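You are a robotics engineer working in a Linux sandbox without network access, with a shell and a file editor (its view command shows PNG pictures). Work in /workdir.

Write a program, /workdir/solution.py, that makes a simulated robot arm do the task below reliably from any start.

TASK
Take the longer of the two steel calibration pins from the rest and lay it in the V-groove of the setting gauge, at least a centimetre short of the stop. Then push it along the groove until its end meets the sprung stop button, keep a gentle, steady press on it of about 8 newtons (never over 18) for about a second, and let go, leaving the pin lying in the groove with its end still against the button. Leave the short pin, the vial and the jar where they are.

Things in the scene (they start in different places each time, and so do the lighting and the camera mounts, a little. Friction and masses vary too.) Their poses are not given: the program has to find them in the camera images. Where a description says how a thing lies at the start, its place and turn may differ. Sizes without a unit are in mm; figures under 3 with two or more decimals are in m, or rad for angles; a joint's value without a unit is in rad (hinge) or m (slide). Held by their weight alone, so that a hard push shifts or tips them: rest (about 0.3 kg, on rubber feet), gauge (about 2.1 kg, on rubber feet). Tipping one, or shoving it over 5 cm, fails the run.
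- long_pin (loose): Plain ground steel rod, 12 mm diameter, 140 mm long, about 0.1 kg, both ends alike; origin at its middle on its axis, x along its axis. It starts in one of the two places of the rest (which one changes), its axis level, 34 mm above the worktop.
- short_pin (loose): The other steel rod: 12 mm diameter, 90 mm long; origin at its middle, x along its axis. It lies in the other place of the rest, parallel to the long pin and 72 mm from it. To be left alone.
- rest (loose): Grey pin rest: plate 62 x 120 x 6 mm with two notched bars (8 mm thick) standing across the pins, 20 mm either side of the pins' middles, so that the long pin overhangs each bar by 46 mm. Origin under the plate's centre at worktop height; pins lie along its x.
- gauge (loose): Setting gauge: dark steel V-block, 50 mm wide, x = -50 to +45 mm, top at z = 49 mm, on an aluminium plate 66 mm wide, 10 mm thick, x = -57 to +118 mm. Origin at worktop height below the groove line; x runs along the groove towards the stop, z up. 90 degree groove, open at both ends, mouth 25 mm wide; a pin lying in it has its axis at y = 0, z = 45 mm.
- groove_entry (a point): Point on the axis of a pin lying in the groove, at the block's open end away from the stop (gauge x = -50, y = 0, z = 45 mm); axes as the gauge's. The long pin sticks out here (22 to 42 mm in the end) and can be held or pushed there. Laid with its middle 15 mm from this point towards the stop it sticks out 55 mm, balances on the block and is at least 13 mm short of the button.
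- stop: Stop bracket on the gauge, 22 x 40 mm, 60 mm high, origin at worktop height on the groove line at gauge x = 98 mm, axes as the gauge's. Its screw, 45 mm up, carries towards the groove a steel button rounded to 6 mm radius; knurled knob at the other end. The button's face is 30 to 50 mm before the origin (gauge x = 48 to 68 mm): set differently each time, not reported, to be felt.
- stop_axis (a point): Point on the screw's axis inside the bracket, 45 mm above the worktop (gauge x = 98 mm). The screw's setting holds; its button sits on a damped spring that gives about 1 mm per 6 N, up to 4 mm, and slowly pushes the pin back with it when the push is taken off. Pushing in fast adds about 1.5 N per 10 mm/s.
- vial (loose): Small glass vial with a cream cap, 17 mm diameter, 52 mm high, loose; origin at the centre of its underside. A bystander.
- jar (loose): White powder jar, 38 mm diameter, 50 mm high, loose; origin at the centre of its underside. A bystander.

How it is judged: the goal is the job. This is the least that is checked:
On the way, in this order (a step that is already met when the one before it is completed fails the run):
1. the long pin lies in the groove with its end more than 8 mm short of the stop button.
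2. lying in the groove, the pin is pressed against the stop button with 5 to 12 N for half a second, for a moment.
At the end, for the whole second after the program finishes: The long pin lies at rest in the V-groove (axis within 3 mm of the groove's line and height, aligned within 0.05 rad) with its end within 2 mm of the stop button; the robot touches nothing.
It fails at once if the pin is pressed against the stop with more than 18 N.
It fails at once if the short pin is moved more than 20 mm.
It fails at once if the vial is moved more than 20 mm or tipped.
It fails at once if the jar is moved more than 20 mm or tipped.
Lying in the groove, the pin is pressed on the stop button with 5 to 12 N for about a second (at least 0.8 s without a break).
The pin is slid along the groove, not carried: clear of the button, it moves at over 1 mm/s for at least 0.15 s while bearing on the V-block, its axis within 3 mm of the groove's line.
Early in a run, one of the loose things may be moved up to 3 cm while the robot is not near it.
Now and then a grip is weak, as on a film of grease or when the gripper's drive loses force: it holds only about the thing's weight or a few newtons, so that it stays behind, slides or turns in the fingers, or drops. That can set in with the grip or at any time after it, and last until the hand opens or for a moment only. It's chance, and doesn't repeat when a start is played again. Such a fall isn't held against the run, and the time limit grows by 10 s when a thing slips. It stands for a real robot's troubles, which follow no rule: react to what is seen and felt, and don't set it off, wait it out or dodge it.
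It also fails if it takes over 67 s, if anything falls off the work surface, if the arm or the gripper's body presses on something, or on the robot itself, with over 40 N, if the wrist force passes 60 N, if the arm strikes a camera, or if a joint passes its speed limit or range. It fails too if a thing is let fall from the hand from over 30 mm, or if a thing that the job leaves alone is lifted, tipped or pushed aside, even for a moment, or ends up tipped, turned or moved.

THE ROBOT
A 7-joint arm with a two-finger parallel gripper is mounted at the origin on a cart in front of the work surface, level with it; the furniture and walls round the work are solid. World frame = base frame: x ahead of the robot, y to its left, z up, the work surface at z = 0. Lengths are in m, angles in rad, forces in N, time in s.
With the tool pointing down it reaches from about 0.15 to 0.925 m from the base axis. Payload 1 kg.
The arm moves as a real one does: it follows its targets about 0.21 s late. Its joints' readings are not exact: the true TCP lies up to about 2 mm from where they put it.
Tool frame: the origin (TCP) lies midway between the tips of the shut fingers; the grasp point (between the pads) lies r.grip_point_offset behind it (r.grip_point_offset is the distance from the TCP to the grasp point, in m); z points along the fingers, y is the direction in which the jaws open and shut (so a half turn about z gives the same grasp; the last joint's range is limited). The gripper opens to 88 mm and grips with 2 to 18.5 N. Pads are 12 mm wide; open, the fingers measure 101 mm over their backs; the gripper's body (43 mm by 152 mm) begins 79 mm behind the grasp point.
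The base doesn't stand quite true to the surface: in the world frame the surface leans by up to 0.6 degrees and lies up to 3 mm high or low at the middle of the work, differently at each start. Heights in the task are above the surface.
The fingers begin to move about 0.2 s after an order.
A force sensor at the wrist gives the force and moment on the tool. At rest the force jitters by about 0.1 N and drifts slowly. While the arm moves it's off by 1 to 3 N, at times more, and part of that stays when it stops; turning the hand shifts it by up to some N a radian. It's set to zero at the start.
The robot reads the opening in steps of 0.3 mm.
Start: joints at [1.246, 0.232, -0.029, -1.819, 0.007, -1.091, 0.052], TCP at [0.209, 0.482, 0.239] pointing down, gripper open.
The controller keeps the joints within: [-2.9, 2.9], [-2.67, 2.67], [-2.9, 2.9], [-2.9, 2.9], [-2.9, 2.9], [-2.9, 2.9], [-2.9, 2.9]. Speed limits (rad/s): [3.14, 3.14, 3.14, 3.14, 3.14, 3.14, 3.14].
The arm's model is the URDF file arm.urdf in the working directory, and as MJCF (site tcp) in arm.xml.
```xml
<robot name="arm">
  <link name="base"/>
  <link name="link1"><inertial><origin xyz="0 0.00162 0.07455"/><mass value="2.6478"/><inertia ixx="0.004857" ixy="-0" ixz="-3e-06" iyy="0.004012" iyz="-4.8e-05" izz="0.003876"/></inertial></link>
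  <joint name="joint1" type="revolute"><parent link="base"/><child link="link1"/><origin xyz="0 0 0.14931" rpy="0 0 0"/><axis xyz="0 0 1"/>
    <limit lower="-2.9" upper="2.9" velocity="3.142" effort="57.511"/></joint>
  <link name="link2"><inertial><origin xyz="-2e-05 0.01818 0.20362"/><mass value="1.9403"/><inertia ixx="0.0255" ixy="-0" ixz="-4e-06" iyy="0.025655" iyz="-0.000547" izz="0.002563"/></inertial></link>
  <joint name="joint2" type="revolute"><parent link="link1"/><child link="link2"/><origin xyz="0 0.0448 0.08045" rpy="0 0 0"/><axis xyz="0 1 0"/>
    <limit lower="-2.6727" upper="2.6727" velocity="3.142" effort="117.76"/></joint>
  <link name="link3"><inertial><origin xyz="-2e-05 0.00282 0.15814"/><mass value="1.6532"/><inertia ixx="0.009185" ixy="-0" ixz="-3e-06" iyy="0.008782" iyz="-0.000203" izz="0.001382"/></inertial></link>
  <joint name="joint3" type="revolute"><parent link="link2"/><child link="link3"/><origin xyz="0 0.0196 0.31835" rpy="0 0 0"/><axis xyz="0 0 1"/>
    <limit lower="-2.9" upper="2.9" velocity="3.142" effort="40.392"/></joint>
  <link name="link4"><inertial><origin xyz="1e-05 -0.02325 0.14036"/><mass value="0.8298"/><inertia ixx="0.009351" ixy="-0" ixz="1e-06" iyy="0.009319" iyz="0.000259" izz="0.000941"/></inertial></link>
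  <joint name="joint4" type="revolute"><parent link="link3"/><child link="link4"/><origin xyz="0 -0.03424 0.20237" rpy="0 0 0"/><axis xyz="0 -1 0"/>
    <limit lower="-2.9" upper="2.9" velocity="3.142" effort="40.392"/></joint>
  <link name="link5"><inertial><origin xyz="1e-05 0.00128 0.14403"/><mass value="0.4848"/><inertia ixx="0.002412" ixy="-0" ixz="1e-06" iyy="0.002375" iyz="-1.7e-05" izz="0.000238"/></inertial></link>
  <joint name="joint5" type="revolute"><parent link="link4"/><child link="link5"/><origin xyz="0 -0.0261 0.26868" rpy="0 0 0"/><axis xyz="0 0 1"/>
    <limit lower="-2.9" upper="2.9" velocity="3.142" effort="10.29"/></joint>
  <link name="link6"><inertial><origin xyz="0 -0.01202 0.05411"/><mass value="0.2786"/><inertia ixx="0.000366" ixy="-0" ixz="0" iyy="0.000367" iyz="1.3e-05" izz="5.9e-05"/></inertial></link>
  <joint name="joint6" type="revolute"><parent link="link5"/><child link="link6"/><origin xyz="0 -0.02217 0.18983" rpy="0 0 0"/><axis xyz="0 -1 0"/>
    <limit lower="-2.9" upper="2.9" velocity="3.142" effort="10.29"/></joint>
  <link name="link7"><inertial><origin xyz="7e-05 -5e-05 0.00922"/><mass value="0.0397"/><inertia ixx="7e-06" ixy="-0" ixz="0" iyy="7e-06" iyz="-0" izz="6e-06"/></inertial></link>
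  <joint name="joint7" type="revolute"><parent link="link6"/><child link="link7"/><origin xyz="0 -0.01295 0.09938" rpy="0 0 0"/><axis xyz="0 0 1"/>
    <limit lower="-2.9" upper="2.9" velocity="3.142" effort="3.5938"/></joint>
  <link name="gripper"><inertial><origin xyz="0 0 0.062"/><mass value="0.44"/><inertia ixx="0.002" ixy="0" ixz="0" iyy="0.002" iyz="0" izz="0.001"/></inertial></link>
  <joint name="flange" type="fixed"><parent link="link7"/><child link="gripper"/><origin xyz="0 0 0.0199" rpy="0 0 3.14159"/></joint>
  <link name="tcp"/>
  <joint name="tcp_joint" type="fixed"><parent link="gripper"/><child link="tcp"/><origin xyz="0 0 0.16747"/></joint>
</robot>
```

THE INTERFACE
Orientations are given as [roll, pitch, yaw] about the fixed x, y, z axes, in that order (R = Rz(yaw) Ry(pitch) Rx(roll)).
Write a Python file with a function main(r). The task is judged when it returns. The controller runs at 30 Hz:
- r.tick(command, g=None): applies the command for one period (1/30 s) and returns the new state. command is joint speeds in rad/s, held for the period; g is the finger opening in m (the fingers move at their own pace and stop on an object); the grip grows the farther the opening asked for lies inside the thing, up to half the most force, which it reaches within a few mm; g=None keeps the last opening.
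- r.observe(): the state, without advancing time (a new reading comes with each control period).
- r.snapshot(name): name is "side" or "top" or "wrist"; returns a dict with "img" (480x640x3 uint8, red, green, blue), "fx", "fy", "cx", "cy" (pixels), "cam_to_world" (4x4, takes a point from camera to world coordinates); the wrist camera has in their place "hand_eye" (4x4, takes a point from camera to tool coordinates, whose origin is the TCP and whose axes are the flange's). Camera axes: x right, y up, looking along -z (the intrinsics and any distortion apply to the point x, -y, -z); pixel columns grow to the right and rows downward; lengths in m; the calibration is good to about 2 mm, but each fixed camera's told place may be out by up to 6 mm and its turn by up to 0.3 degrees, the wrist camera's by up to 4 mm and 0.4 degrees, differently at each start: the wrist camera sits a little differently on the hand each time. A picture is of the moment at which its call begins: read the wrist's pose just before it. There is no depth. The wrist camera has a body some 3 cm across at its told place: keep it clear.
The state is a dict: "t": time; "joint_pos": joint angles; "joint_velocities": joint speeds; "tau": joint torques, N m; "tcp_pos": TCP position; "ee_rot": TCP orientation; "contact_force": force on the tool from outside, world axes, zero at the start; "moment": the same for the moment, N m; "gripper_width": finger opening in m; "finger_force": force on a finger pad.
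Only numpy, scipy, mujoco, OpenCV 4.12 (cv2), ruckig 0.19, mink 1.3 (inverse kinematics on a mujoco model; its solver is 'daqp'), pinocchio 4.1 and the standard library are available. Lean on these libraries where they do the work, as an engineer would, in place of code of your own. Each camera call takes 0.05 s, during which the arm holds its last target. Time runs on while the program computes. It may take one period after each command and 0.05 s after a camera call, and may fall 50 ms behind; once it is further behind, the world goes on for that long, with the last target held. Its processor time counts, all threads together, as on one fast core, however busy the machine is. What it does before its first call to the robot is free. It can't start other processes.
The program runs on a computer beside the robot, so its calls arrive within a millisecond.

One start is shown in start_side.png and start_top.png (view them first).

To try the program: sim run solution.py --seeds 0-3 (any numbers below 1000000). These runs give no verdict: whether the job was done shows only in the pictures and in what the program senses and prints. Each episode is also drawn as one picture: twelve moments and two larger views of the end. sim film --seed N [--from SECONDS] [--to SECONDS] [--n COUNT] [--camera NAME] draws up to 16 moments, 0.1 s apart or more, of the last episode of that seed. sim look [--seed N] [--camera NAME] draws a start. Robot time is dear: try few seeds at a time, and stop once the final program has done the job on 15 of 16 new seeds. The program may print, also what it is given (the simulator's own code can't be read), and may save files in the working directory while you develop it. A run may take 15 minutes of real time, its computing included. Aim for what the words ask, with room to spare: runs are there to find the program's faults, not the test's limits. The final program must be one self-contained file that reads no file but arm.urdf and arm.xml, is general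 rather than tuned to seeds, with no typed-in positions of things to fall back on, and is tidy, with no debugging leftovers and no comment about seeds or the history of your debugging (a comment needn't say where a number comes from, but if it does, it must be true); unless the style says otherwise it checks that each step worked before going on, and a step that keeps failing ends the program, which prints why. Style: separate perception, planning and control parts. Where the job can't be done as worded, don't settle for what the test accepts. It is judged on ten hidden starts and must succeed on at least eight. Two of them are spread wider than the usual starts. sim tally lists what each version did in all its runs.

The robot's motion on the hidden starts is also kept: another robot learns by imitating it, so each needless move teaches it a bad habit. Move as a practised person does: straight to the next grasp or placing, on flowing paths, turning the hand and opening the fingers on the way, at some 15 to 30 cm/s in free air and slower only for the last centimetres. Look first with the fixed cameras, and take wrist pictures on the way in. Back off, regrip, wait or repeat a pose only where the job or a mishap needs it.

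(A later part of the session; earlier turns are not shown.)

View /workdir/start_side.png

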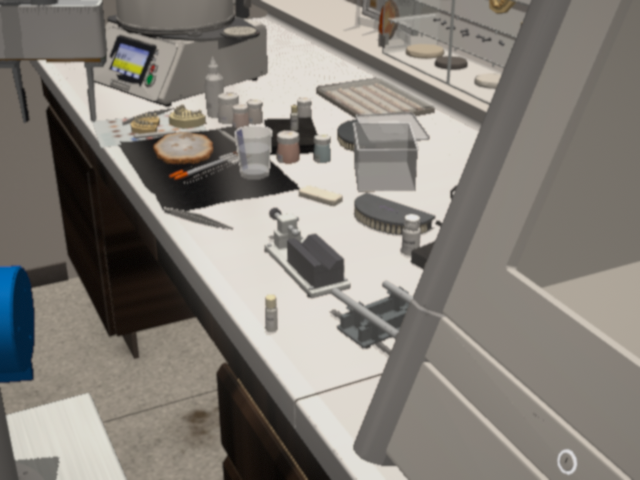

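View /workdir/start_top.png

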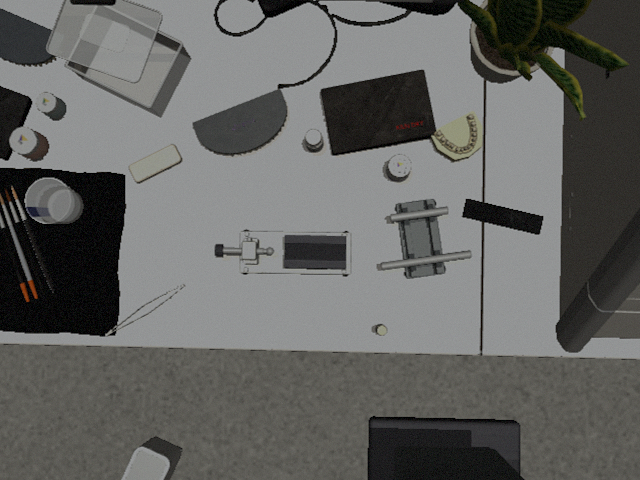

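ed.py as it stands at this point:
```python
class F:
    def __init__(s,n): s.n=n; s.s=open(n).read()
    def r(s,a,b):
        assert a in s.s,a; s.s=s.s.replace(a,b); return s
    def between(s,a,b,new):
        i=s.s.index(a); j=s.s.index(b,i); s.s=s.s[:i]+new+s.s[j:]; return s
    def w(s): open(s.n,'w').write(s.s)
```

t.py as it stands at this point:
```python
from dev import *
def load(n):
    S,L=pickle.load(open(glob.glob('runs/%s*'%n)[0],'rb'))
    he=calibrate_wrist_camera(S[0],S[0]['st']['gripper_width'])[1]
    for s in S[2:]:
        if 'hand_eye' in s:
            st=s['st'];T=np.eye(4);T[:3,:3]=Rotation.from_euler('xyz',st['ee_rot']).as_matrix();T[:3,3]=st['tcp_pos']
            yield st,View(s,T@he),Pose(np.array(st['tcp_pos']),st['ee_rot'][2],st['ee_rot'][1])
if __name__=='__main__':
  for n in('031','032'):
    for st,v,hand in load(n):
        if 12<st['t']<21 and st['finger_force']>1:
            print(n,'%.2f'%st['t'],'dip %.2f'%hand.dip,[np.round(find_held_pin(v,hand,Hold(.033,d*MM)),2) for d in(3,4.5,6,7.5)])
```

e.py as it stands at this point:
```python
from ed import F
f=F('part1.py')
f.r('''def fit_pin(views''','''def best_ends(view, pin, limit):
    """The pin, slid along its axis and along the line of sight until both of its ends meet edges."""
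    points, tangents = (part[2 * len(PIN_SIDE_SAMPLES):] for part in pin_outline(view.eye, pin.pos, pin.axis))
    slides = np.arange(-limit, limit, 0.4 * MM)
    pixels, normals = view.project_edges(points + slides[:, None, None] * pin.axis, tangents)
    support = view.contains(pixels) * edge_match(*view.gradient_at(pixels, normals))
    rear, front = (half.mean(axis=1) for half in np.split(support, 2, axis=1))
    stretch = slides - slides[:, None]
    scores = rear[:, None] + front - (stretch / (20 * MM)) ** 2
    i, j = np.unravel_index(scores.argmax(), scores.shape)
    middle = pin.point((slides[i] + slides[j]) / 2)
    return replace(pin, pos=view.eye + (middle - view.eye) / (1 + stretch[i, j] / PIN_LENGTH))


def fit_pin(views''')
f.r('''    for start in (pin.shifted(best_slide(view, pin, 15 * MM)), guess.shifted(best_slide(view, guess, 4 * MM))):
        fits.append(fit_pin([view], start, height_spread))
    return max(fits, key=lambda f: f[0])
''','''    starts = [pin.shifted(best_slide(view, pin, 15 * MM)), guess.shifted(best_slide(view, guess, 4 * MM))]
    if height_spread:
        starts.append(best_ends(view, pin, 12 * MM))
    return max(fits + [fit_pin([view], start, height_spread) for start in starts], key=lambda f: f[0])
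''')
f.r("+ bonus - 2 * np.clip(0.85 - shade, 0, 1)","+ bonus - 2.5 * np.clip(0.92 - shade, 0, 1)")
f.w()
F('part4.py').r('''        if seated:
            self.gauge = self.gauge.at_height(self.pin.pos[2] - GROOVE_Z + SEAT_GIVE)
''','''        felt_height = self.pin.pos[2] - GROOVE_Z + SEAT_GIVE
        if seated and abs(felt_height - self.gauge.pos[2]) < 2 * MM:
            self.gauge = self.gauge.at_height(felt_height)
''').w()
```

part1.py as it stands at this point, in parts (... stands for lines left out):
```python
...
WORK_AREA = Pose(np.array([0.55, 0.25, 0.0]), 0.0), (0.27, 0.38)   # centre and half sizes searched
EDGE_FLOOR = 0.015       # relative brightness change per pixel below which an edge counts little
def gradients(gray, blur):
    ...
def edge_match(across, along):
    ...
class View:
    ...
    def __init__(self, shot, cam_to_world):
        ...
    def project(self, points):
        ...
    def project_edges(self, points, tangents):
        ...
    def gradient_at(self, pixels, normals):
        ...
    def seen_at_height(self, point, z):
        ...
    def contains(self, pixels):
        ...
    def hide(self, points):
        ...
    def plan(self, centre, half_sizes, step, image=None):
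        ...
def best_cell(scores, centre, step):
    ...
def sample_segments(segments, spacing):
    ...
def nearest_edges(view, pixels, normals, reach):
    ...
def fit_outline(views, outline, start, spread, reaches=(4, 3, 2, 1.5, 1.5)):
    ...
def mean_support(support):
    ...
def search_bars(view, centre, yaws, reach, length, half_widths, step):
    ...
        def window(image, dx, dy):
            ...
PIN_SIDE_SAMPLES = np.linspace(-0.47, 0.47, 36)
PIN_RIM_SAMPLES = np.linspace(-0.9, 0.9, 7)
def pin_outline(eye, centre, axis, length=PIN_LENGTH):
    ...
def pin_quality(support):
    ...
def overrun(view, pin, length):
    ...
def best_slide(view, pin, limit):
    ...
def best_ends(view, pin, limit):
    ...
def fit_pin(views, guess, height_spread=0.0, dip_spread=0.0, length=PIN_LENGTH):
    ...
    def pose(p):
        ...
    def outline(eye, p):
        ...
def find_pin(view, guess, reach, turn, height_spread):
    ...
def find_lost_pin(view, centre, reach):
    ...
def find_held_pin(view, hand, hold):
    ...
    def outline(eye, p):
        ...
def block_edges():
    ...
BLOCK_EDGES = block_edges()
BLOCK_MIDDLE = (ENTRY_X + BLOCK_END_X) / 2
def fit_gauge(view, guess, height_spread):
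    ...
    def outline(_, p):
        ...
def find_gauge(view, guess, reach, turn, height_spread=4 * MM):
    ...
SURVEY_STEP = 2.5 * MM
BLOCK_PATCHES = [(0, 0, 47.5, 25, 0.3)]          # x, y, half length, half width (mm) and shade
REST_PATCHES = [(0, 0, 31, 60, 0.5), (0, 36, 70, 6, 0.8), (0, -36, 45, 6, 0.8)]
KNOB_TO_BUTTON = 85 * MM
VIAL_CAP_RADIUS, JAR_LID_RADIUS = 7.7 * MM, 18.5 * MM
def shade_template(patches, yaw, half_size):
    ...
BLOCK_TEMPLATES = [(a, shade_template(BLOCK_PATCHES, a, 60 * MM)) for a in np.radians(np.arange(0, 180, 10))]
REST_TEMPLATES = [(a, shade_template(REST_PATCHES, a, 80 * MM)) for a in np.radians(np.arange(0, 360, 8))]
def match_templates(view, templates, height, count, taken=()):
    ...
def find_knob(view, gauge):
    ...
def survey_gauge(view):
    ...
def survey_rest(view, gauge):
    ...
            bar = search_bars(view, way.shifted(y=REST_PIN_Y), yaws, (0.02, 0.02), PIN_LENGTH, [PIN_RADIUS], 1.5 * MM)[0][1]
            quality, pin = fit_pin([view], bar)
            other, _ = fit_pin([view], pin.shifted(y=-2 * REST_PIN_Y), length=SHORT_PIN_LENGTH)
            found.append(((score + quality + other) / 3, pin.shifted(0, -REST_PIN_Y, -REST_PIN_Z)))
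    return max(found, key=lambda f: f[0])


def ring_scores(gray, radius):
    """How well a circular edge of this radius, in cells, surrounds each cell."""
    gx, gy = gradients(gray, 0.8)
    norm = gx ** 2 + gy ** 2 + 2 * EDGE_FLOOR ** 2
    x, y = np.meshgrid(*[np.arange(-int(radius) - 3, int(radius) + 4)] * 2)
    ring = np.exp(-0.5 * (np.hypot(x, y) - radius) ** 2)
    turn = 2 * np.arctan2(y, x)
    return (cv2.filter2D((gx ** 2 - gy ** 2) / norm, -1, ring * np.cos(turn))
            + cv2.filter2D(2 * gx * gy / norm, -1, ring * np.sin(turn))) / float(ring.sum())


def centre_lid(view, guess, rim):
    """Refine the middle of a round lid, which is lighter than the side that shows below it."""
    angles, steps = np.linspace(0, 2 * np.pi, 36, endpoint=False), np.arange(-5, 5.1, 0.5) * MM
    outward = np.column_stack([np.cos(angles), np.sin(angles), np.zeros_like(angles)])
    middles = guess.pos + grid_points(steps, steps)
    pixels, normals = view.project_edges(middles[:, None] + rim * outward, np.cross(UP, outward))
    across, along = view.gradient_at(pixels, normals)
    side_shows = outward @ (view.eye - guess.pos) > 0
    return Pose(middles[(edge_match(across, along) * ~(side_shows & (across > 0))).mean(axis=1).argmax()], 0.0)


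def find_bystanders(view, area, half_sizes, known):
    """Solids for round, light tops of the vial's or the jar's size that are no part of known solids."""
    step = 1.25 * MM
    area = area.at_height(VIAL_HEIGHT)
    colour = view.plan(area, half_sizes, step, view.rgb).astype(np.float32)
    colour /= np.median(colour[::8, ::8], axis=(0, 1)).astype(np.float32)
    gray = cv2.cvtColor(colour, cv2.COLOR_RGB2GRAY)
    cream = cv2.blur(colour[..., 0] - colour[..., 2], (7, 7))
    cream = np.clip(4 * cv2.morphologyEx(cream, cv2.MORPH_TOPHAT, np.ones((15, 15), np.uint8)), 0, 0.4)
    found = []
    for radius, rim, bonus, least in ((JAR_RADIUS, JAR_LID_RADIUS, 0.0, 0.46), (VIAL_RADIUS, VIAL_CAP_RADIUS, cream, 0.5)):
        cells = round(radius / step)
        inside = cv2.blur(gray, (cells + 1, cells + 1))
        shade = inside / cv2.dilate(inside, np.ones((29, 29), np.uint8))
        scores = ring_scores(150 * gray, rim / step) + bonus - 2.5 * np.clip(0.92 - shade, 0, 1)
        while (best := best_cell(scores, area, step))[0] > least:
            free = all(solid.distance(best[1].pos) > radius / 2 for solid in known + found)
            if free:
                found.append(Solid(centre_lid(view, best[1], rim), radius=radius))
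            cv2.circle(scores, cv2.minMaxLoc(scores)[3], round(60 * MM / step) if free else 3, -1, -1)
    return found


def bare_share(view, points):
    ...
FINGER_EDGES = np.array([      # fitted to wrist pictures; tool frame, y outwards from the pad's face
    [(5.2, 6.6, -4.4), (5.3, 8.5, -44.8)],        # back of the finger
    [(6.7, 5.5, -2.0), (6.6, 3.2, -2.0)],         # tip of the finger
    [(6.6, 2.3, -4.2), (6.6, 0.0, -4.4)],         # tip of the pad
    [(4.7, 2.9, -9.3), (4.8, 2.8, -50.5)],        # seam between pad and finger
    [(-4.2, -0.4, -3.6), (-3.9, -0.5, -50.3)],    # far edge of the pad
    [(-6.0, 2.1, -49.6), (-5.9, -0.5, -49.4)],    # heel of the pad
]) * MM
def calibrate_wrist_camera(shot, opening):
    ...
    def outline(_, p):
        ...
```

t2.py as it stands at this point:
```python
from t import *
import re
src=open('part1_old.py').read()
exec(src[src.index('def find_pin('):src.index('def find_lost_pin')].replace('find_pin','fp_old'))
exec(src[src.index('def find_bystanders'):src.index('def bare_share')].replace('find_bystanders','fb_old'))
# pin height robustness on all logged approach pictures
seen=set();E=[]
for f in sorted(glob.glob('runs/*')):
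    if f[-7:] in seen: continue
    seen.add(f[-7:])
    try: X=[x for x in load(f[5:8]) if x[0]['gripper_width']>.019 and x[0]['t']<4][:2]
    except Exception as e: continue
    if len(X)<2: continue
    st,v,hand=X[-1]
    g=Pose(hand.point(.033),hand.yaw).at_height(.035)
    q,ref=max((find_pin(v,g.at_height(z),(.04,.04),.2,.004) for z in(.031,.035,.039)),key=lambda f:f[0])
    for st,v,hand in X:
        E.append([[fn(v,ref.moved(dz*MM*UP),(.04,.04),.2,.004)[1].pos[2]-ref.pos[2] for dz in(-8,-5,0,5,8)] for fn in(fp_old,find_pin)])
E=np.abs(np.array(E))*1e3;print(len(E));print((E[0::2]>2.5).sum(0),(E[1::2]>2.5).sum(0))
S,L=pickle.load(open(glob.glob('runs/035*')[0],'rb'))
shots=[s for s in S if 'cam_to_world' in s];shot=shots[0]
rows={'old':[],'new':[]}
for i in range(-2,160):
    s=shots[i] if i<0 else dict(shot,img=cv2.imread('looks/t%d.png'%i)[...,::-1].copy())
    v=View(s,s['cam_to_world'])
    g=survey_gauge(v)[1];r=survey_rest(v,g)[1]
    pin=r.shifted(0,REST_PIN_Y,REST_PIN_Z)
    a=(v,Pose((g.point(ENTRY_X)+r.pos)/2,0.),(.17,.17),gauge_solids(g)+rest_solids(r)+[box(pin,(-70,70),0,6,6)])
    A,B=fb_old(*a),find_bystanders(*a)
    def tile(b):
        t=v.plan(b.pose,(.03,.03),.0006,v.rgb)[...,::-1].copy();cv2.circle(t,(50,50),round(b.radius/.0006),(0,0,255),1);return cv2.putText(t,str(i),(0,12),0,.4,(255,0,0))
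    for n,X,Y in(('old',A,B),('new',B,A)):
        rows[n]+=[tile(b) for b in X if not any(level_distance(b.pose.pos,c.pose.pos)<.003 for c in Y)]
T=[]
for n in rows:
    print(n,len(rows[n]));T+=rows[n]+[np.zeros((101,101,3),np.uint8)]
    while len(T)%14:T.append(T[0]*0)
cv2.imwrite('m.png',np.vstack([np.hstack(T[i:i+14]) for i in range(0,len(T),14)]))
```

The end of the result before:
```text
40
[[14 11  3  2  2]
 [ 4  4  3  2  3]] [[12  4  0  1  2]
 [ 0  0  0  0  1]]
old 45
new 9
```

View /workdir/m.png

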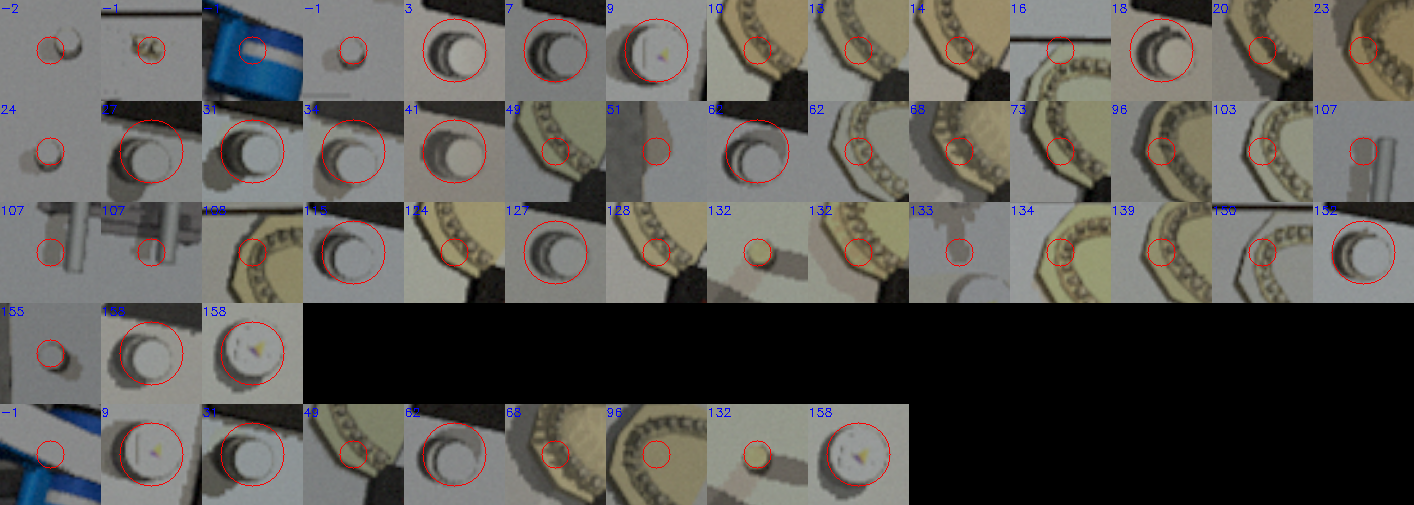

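```bash
cd /workdir; cat > e.py <<'EOF'
from ed import F
f=F('part1.py')
f.r("+ bonus - 2.5 * np.clip(0.92 - shade, 0, 1)","+ bonus - 2 * np.clip(0.85 - shade, 0, 1)")
f.between('def ring_scores','def centre_lid','''def ring_scores(gray, radius):
    """How well a circular edge of this radius, in cells, surrounds each cell; better if it is lighter inside."""
    gx, gy = gradients(gray, 0.8)
    size = np.sqrt(gx ** 2 + gy ** 2 + 2 * EDGE_FLOOR ** 2)
    gx, gy = gx / size, gy / size
    x, y = np.meshgrid(*[np.arange(-int(radius) - 3, int(radius) + 4)] * 2)
    ring, turn = np.exp(-0.5 * (np.hypot(x, y) - radius) ** 2), np.arctan2(y, x)
    terms = ((gx ** 2 - gy ** 2, np.cos(2 * turn)), (2 * gx * gy, np.sin(2 * turn)),
             (-0.4 * gx, np.cos(turn)), (-0.4 * gy, np.sin(turn)))
    return sum(cv2.filter2D(image, -1, ring * weights) for image, weights in terms) / float(ring.sum())


''').w()
EOF
python3 e.py; cat > t2.py <<'EOF'
from t import *
src=open('part1.py').read()
exec(src[src.index('def find_bystanders'):src.index('def bare_share')].replace('0.46)','0.36)').replace('cream, 0.5)','cream, 0.36)').replace("radius=radius))","radius=radius));SC.append(best[0])"))
S,L=pickle.load(open(glob.glob('runs/035*')[0],'rb'))
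shots=[s for s in S if 'cam_to_world' in s];shot=shots[0]
R=[[],[]];best=[]
for i in range(-2,160):
    s=shots[i] if i<0 else dict(shot,img=cv2.imread('looks/t%d.png'%i)[...,::-1].copy())
    v=View(s,s['cam_to_world'])
    g=survey_gauge(v)[1];r=survey_rest(v,g)[1]
    pin=r.shifted(0,REST_PIN_Y,REST_PIN_Z);SC=[]
    B=find_bystanders(v,Pose((g.point(ENTRY_X)+r.pos)/2,0.),(.17,.17),gauge_solids(g)+rest_solids(r)+[box(pin,(-70,70),0,6,6)])
    for b,sc in zip(B,SC):
        if b.pose.pos[0]>.668: continue
        t=v.plan(b.pose,(.03,.03),.00075,v.rgb)[...,::-1].copy();cv2.circle(t,(40,40),round(b.radius/.00075),(0,0,255),1)
        R[b.radius>.01].append((sc,cv2.putText(t,'%d %.2f'%(i,sc),(0,12),0,.4,(255,0,0))))
T=[]
for X in R:
    X.sort(key=lambda x:x[0]);print(len(X));T+=[x[1] for x in X[:(90 if X is R[0] else 54)]]
while len(T)%18:T.append(T[0]*0)
cv2.imwrite('m.png',np.vstack([np.hstack(T[i:i+18]) for i in range(0,len(T),18)]))
EOF
python3 t2.py
```

View /workdir/m.png

```text
917
774
```

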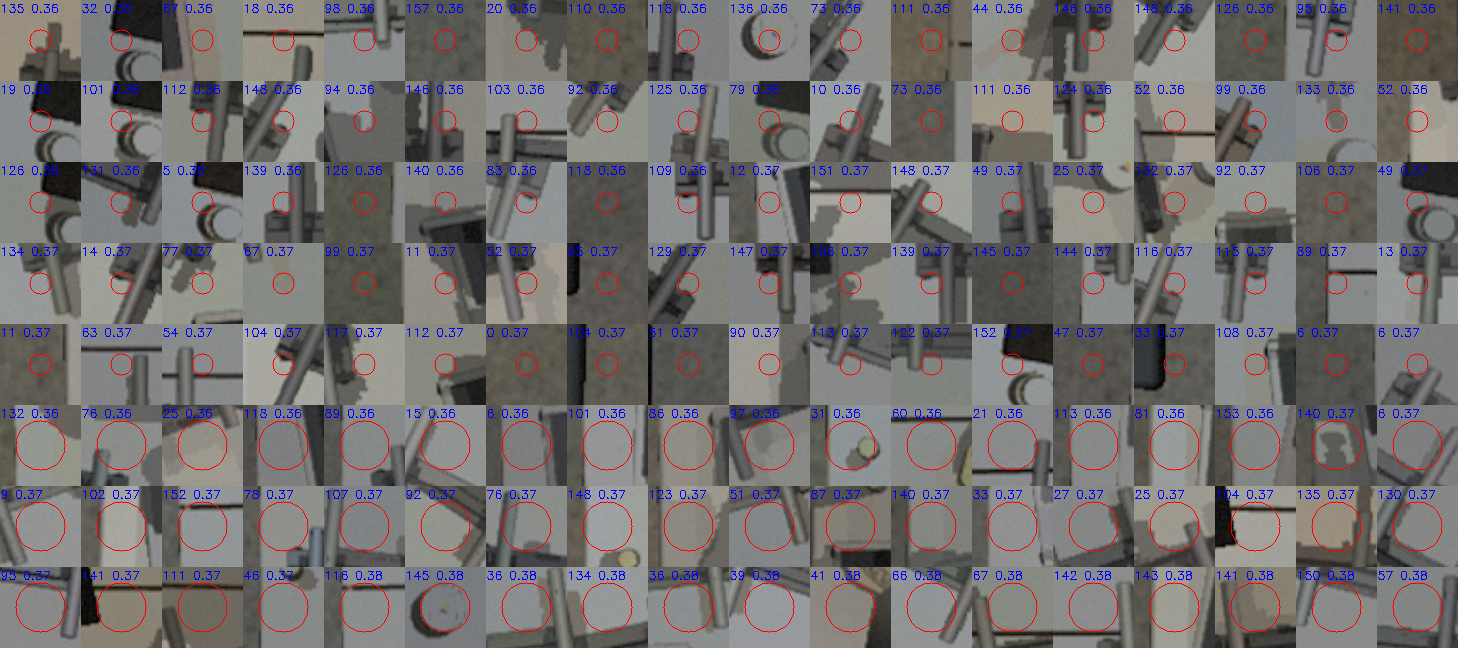

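```bash
cd /workdir; cat > e.py <<'EOF'
from ed import F
f=F('part1.py')
f.between('def ring_scores','def centre_lid','''def ring_scores(gray, radius):
    """How well a circular edge of this radius, in cells, surrounds each cell; less for a shadow's dark blot."""
    gx, gy = gradients(gray, 0.8)
    size = np.sqrt(gx ** 2 + gy ** 2 + 2 * EDGE_FLOOR ** 2)
    gx, gy = gx / size, gy / size
    x, y = np.meshgrid(*[np.arange(-int(radius) - 3, int(radius) + 4)] * 2)
    ring, turn = np.exp(-0.5 * (np.hypot(x, y) - radius) ** 2), np.arctan2(y, x)

    def round_ring(a, b, angle):
        return (cv2.filter2D(a, -1, ring * np.cos(angle)) + cv2.filter2D(b, -1, ring * np.sin(angle))) / float(ring.sum())

    return round_ring(gx ** 2 - gy ** 2, 2 * gx * gy, 2 * turn) - np.maximum(0, round_ring(gx, gy, turn) - 0.25)


''').w()
EOF
python3 e.py; cat > t2.py <<'EOF'
from t import *
src=open('part1_old.py').read()
exec(src[src.index('def ring_scores'):src.index('def bare_share')].replace('find_bystanders','fb_old').replace('ring_scores','rs_old'))
S,L=pickle.load(open(glob.glob('runs/035*')[0],'rb'))
shots=[s for s in S if 'cam_to_world' in s];shot=shots[0]
rows={'old':[],'new':[],'none':[]}
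for i in range(-2,160):
    s=shots[i] if i<0 else dict(shot,img=cv2.imread('looks/t%d.png'%i)[...,::-1].copy())
    v=View(s,s['cam_to_world'])
    g=survey_gauge(v)[1];r=survey_rest(v,g)[1]
    pin=r.shifted(0,REST_PIN_Y,REST_PIN_Z)
    area=Pose((g.point(ENTRY_X)+r.pos)/2,0.)
    a=(v,area,(.17,.17),gauge_solids(g)+rest_solids(r)+[box(pin,(-70,70),0,6,6)])
    A,B=fb_old(*a),find_bystanders(*a)
    def tile(b):
        t=v.plan(b.pose,(.03,.03),.0006,v.rgb)[...,::-1].copy();cv2.circle(t,(50,50),round(b.radius/.0006),(0,0,255),1);return cv2.putText(t,str(i),(0,12),0,.4,(255,0,0))
    for n,X,Y in(('old',A,B),('new',B,A)):
        rows[n]+=[tile(b) for b in X if not any(level_distance(b.pose.pos,c.pose.pos)<.003 for c in Y)]
    if not any(b.radius<.01 and b.pose.pos[0]<.6 for b in B) or not any(b.radius>.01 for b in B):
        print(i,[(np.round(b.pose.pos[:2]*1e3),b.radius) for b in B]);rows['none'].append(cv2.resize(v.plan(area,(.2,.2),.002,v.rgb)[...,::-1],(202,202)))
T=[]
for n in('old','new'):
    print(n,len(rows[n]));T+=rows[n]+[np.zeros((101,101,3),np.uint8)]
    while len(T)%14:T.append(T[0]*0)
N=rows['none']
while len(N)%7:N.append(N[0]*0)
cv2.imwrite('m.png',np.vstack([np.hstack(T[i:i+14]) for i in range(0,len(T),14)]+[np.hstack(N[i:i+7]) for i in range(0,len(N),7)]))
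EOF
python3 t2.py
```

View /workdir/m.png

```text
-2 [(array([583., 245.]), 0.019)]
15 []
17 [(array([403., 244.]), 0.0085), (array([645., 213.]), 0.0085)]
24 [(array([583., 246.]), 0.019)]
28 [(array([421., 256.]), 0.0085)]
32 [(array([412., 251.]), 0.0085)]
33 [(array([480., 339.]), 0.0085)]
36 [(array([366., 225.]), 0.0085)]
41 [(array([375., 244.]), 0.0085), (array([606., 366.]), 0.0085)]
42 [(array([356., 242.]), 0.0085)]
43 [(array([395., 226.]), 0.0085), (array([640., 203.]), 0.0085)]
53 [(array([437., 236.]), 0.0085), (array([677., 102.]), 0.0085), (array([577., 125.]), 0.0085)]
54 [(array([432., 260.]), 0.0085), (array([657., 110.]), 0.0085)]
55 [(array([375., 288.]), 0.0085)]
63 [(array([466., 204.]), 0.0085)]
64 [(array([534., 116.]), 0.019)]
77 [(array([606., 238.]), 0.019)]
82 [(array([401., 218.]), 0.0085)]
83 [(array([412., 260.]), 0.0085)]
85 [(array([380., 246.]), 0.0085)]
93 [(array([412., 202.]), 0.0085)]
95 [(array([435., 226.]), 0.0085)]
100 [(array([385., 276.]), 0.0085), (array([600., 210.]), 0.0085)]
102 [(array([397., 191.]), 0.0085)]
106 [(array([462., 112.]), 0.0085), (array([400., 245.]), 0.0085)]
120 [(array([423., 293.]), 0.0085)]
121 [(array([508., 359.]), 0.0085), (array([603., 232.]), 0.0085)]
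136 [(array([541., 123.]), 0.0085)]
141 [(array([384., 254.]), 0.0085)]
145 [(array([422., 208.]), 0.0085)]
146 [(array([440.,  89.]), 0.0085)]
155 []
old 58
new 32
```

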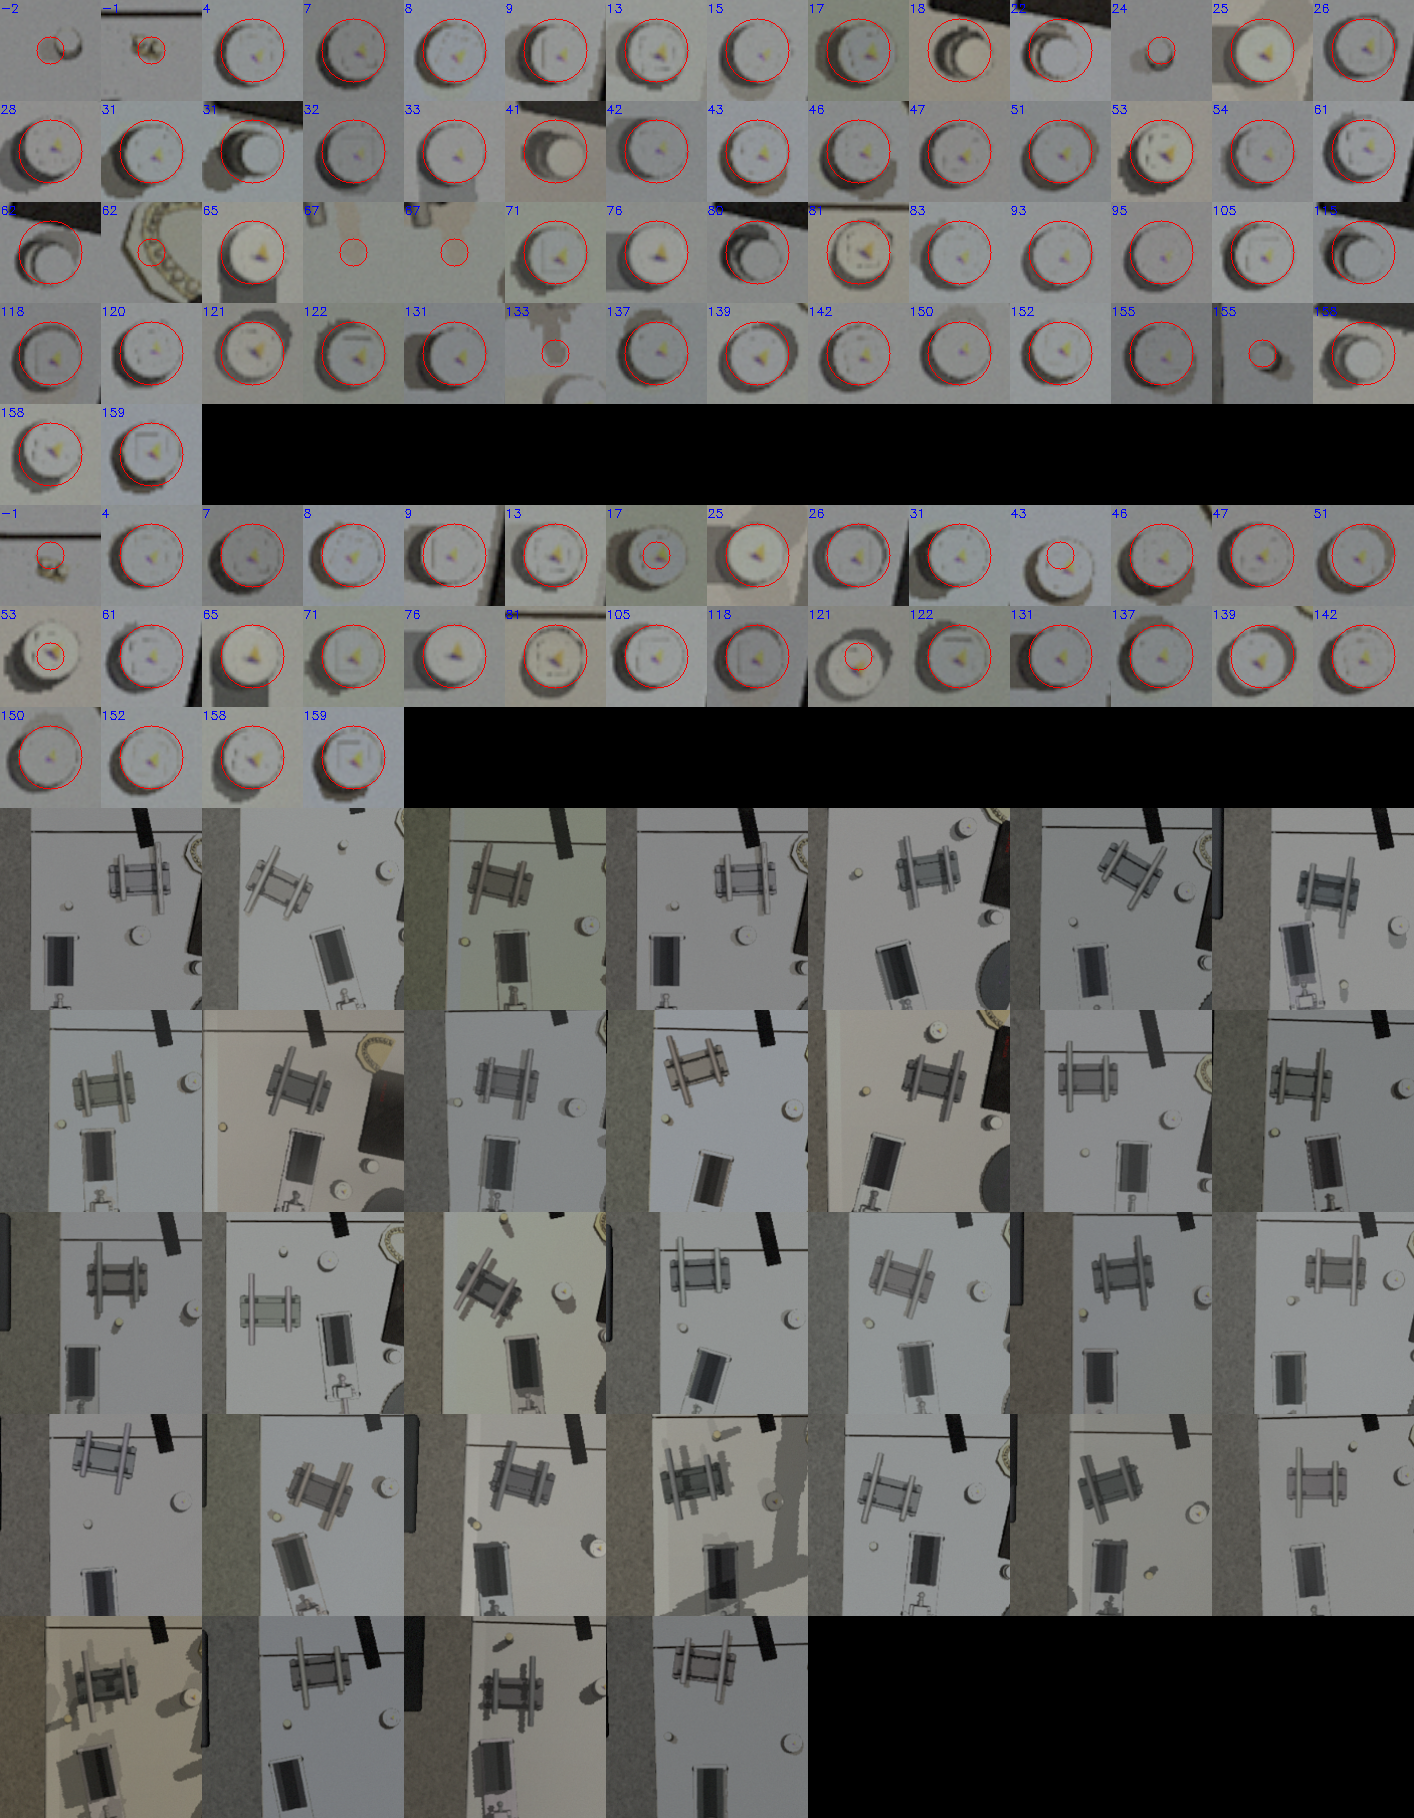

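```bash
cd /workdir; cat > e.py <<'EOF'
from ed import F
f=F('part1.py')
o=open('part1_old.py').read()
f.between('def ring_scores','def bare_share',o[o.index('def ring_scores'):o.index('def centre_lid')]+'''def fit_lid(view, guess, rim):
    """Refine the middle of a round lid, which is lighter than the side that shows below it: quality and pose."""
    angles, steps = np.linspace(0, 2 * np.pi, 30, endpoint=False), np.linspace(-4.2, 4.2, 13) * MM
    outward = np.column_stack([np.cos(angles), np.sin(angles), np.zeros_like(angles)])
    middles = guess.pos + grid_points(steps, steps)
    pixels, normals = view.project_edges(middles[:, None] + rim * outward, np.cross(UP, outward))
    across, along = view.gradient_at(pixels, normals)
    side_shows = outward @ (view.eye - guess.pos) > 0
    qualities = (edge_match(across, along) * ~(side_shows & (across > 0))).mean(axis=1)
    return qualities.max(), Pose(middles[qualities.argmax()], 0.0)


def find_bystanders(view, area, half_sizes, known):
    """Solids for round, light tops of the vial's or the jar's size that are no part of known solids."""
    step = 1.25 * MM
    area = area.at_height(VIAL_HEIGHT)
    colour = view.plan(area, half_sizes, step, view.rgb).astype(np.float32)
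    colour /= np.median(colour[::8, ::8], axis=(0, 1)).astype(np.float32)
    gray = cv2.cvtColor(colour, cv2.COLOR_RGB2GRAY)
    cream = cv2.blur(colour[..., 0] - colour[..., 2], (7, 7))
    cream = np.clip(4 * cv2.morphologyEx(cream, cv2.MORPH_TOPHAT, np.ones((15, 15), np.uint8)), 0, 0.4)
    found = []
    for radius, rim, bonus, least in ((JAR_RADIUS, JAR_LID_RADIUS, 0.0, 0.46), (VIAL_RADIUS, VIAL_CAP_RADIUS, cream, 0.5)):
        inside = cv2.blur(gray, (round(radius / step) + 1,) * 2)
        looks = bonus - 2 * np.clip(0.85 - inside / cv2.dilate(inside, np.ones((29, 29), np.uint8)), 0, 1)
        scores = ring_scores(150 * gray, rim / step) + looks
        cells = np.argwhere((scores > 0.3) & (scores == cv2.dilate(scores, np.ones((7, 7), np.uint8))))
        places = area.world(np.pad((cells - np.array(scores.shape) // 2)[:, ::-1] * step, ((0, 0), (0, 1))))
        free = np.all([solid.distance(places) > radius / 2 for solid in known + found], axis=0)
        lids = []
        for cell, place in sorted(zip(map(tuple, cells[free]), places[free]), key=lambda c: -scores[c[0]])[:10]:
            quality, lid = fit_lid(view, Pose(place, 0.0), rim)
            lids.append((quality + 0.5 * looks[cell], lid))
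        for quality, lid in sorted(lids, key=lambda f: -f[0]):
            if quality > least and all(solid.distance(lid.pos) > 1.5 * radius for solid in found):
                found.append(Solid(lid, radius=radius))
    return found


''').w()
EOF
python3 e.py; cat > t2.py <<'EOF'
from t import *
import sys
VIAL_CAP_RADIUS,JAR_LID_RADIUS=float(sys.argv[1])*MM,float(sys.argv[2])*MM
src=open('part1.py').read()
exec(src[src.index('def fit_lid'):src.index('def bare_share')].replace('0.46)','0.2)').replace('cream, 0.5)','cream, 0.2)').replace("radius=radius))","radius=radius));SC.append(quality)").replace("for solid in found):","for solid in found if solid.radius==radius):").replace("known + found]","known + [f for f,s in zip(found,SC) if s>.45]]"))
S,L=pickle.load(open(glob.glob('runs/035*')[0],'rb'))
shots=[s for s in S if 'cam_to_world' in s];shot=shots[0]
try: G=pickle.load(open('d/gr.pkl','rb'))
except: G={}
R=[[],[]];O=[[],[]]
for i in range(-2,160):
    s=shots[i] if i<0 else dict(shot,img=cv2.imread('looks/t%d.png'%i)[...,::-1].copy())
    v=View(s,s['cam_to_world'])
    if i not in G: g=survey_gauge(v)[1];r=survey_rest(v,g)[1];G[i]=(g.pos,g.yaw,r.pos,r.yaw)
    g,r=Pose(*G[i][:2]),Pose(*G[i][2:])
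    pin=r.shifted(0,REST_PIN_Y,REST_PIN_Z);SC=[];t0=time.time()
    B=find_bystanders(v,Pose((g.point(ENTRY_X)+r.pos)/2,0.),(.17,.17),gauge_solids(g)+rest_solids(r)+[box(pin,(-70,70),0,6,6)]);dt=time.time()-t0
    first=[1,1]
    for b,sc in zip(B,SC):
        if b.pose.pos[0]>.668: continue
        k=int(b.radius>.01)
        t=v.plan(b.pose,(.03,.03),.00075,v.rgb)[...,::-1].copy();cv2.circle(t,(40,40),round(b.radius/.00075),(0,0,255),1)
        (R if first[k] else O)[k].append((sc,cv2.putText(t,'%d %.2f'%(i,sc),(0,12),0,.4,(255,0,0))));first[k]=0
pickle.dump(G,open('d/gr.pkl','wb'));print(dt)
T=[]
for X,Y in zip(R,O):
    X.sort(key=lambda x:x[0]);Y.sort(key=lambda x:-x[0]);print(len(X),np.median([x[0] for x in X]));T+=[x[1] for x in X[:36]]+[x[1] for x in Y[:18]]
cv2.imwrite('m.png',np.vstack([np.hstack(T[i:i+18]) for i in range(0,len(T),18)]))
EOF
python3 t2.py 7.7 18.5;python3 t2.py 6.8 16.8; python3 t2.py 7.3 17.6
```

View /workdir/m.png

```text
0.03174328804016113
162 0.7968066722044488
161 0.5866729963779231
0.032019615173339844
162 0.8295582656881689
162 0.7173703112827344
0.03354907035827637
162 0.8114998481750921
162 0.6573059139373179
```

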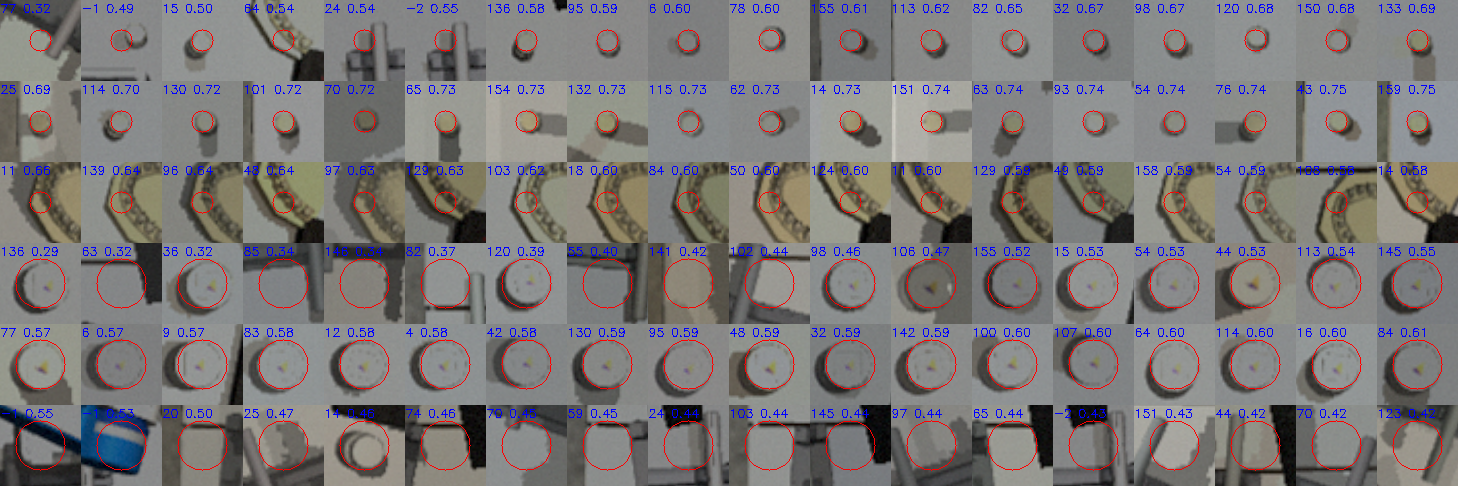

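```bash
cd /workdir; sed -i 's/ring_scores(150 \* gray, rim \/ step)/ring_scores(150 * gray, (radius - 0.7 * MM) \/ step)/; s/np.linspace(-4.2, 4.2, 13)/np.linspace(-6, 6, 17)/' part1.py; sed -i 's/if b.pose.pos\[0\]>.668: continue/if b.pose.pos[0]>.63 and b.radius<.01: continue/' t2.py; python3 t2.py 6.3 16.2;python3 t2.py 6.8 16.8
```

View /workdir/m.png

```text
0.03568458557128906
162 0.8596550177467712
161 0.775521968749756
0.03394508361816406
162 0.8292045119400072
161 0.7205728174604342
```

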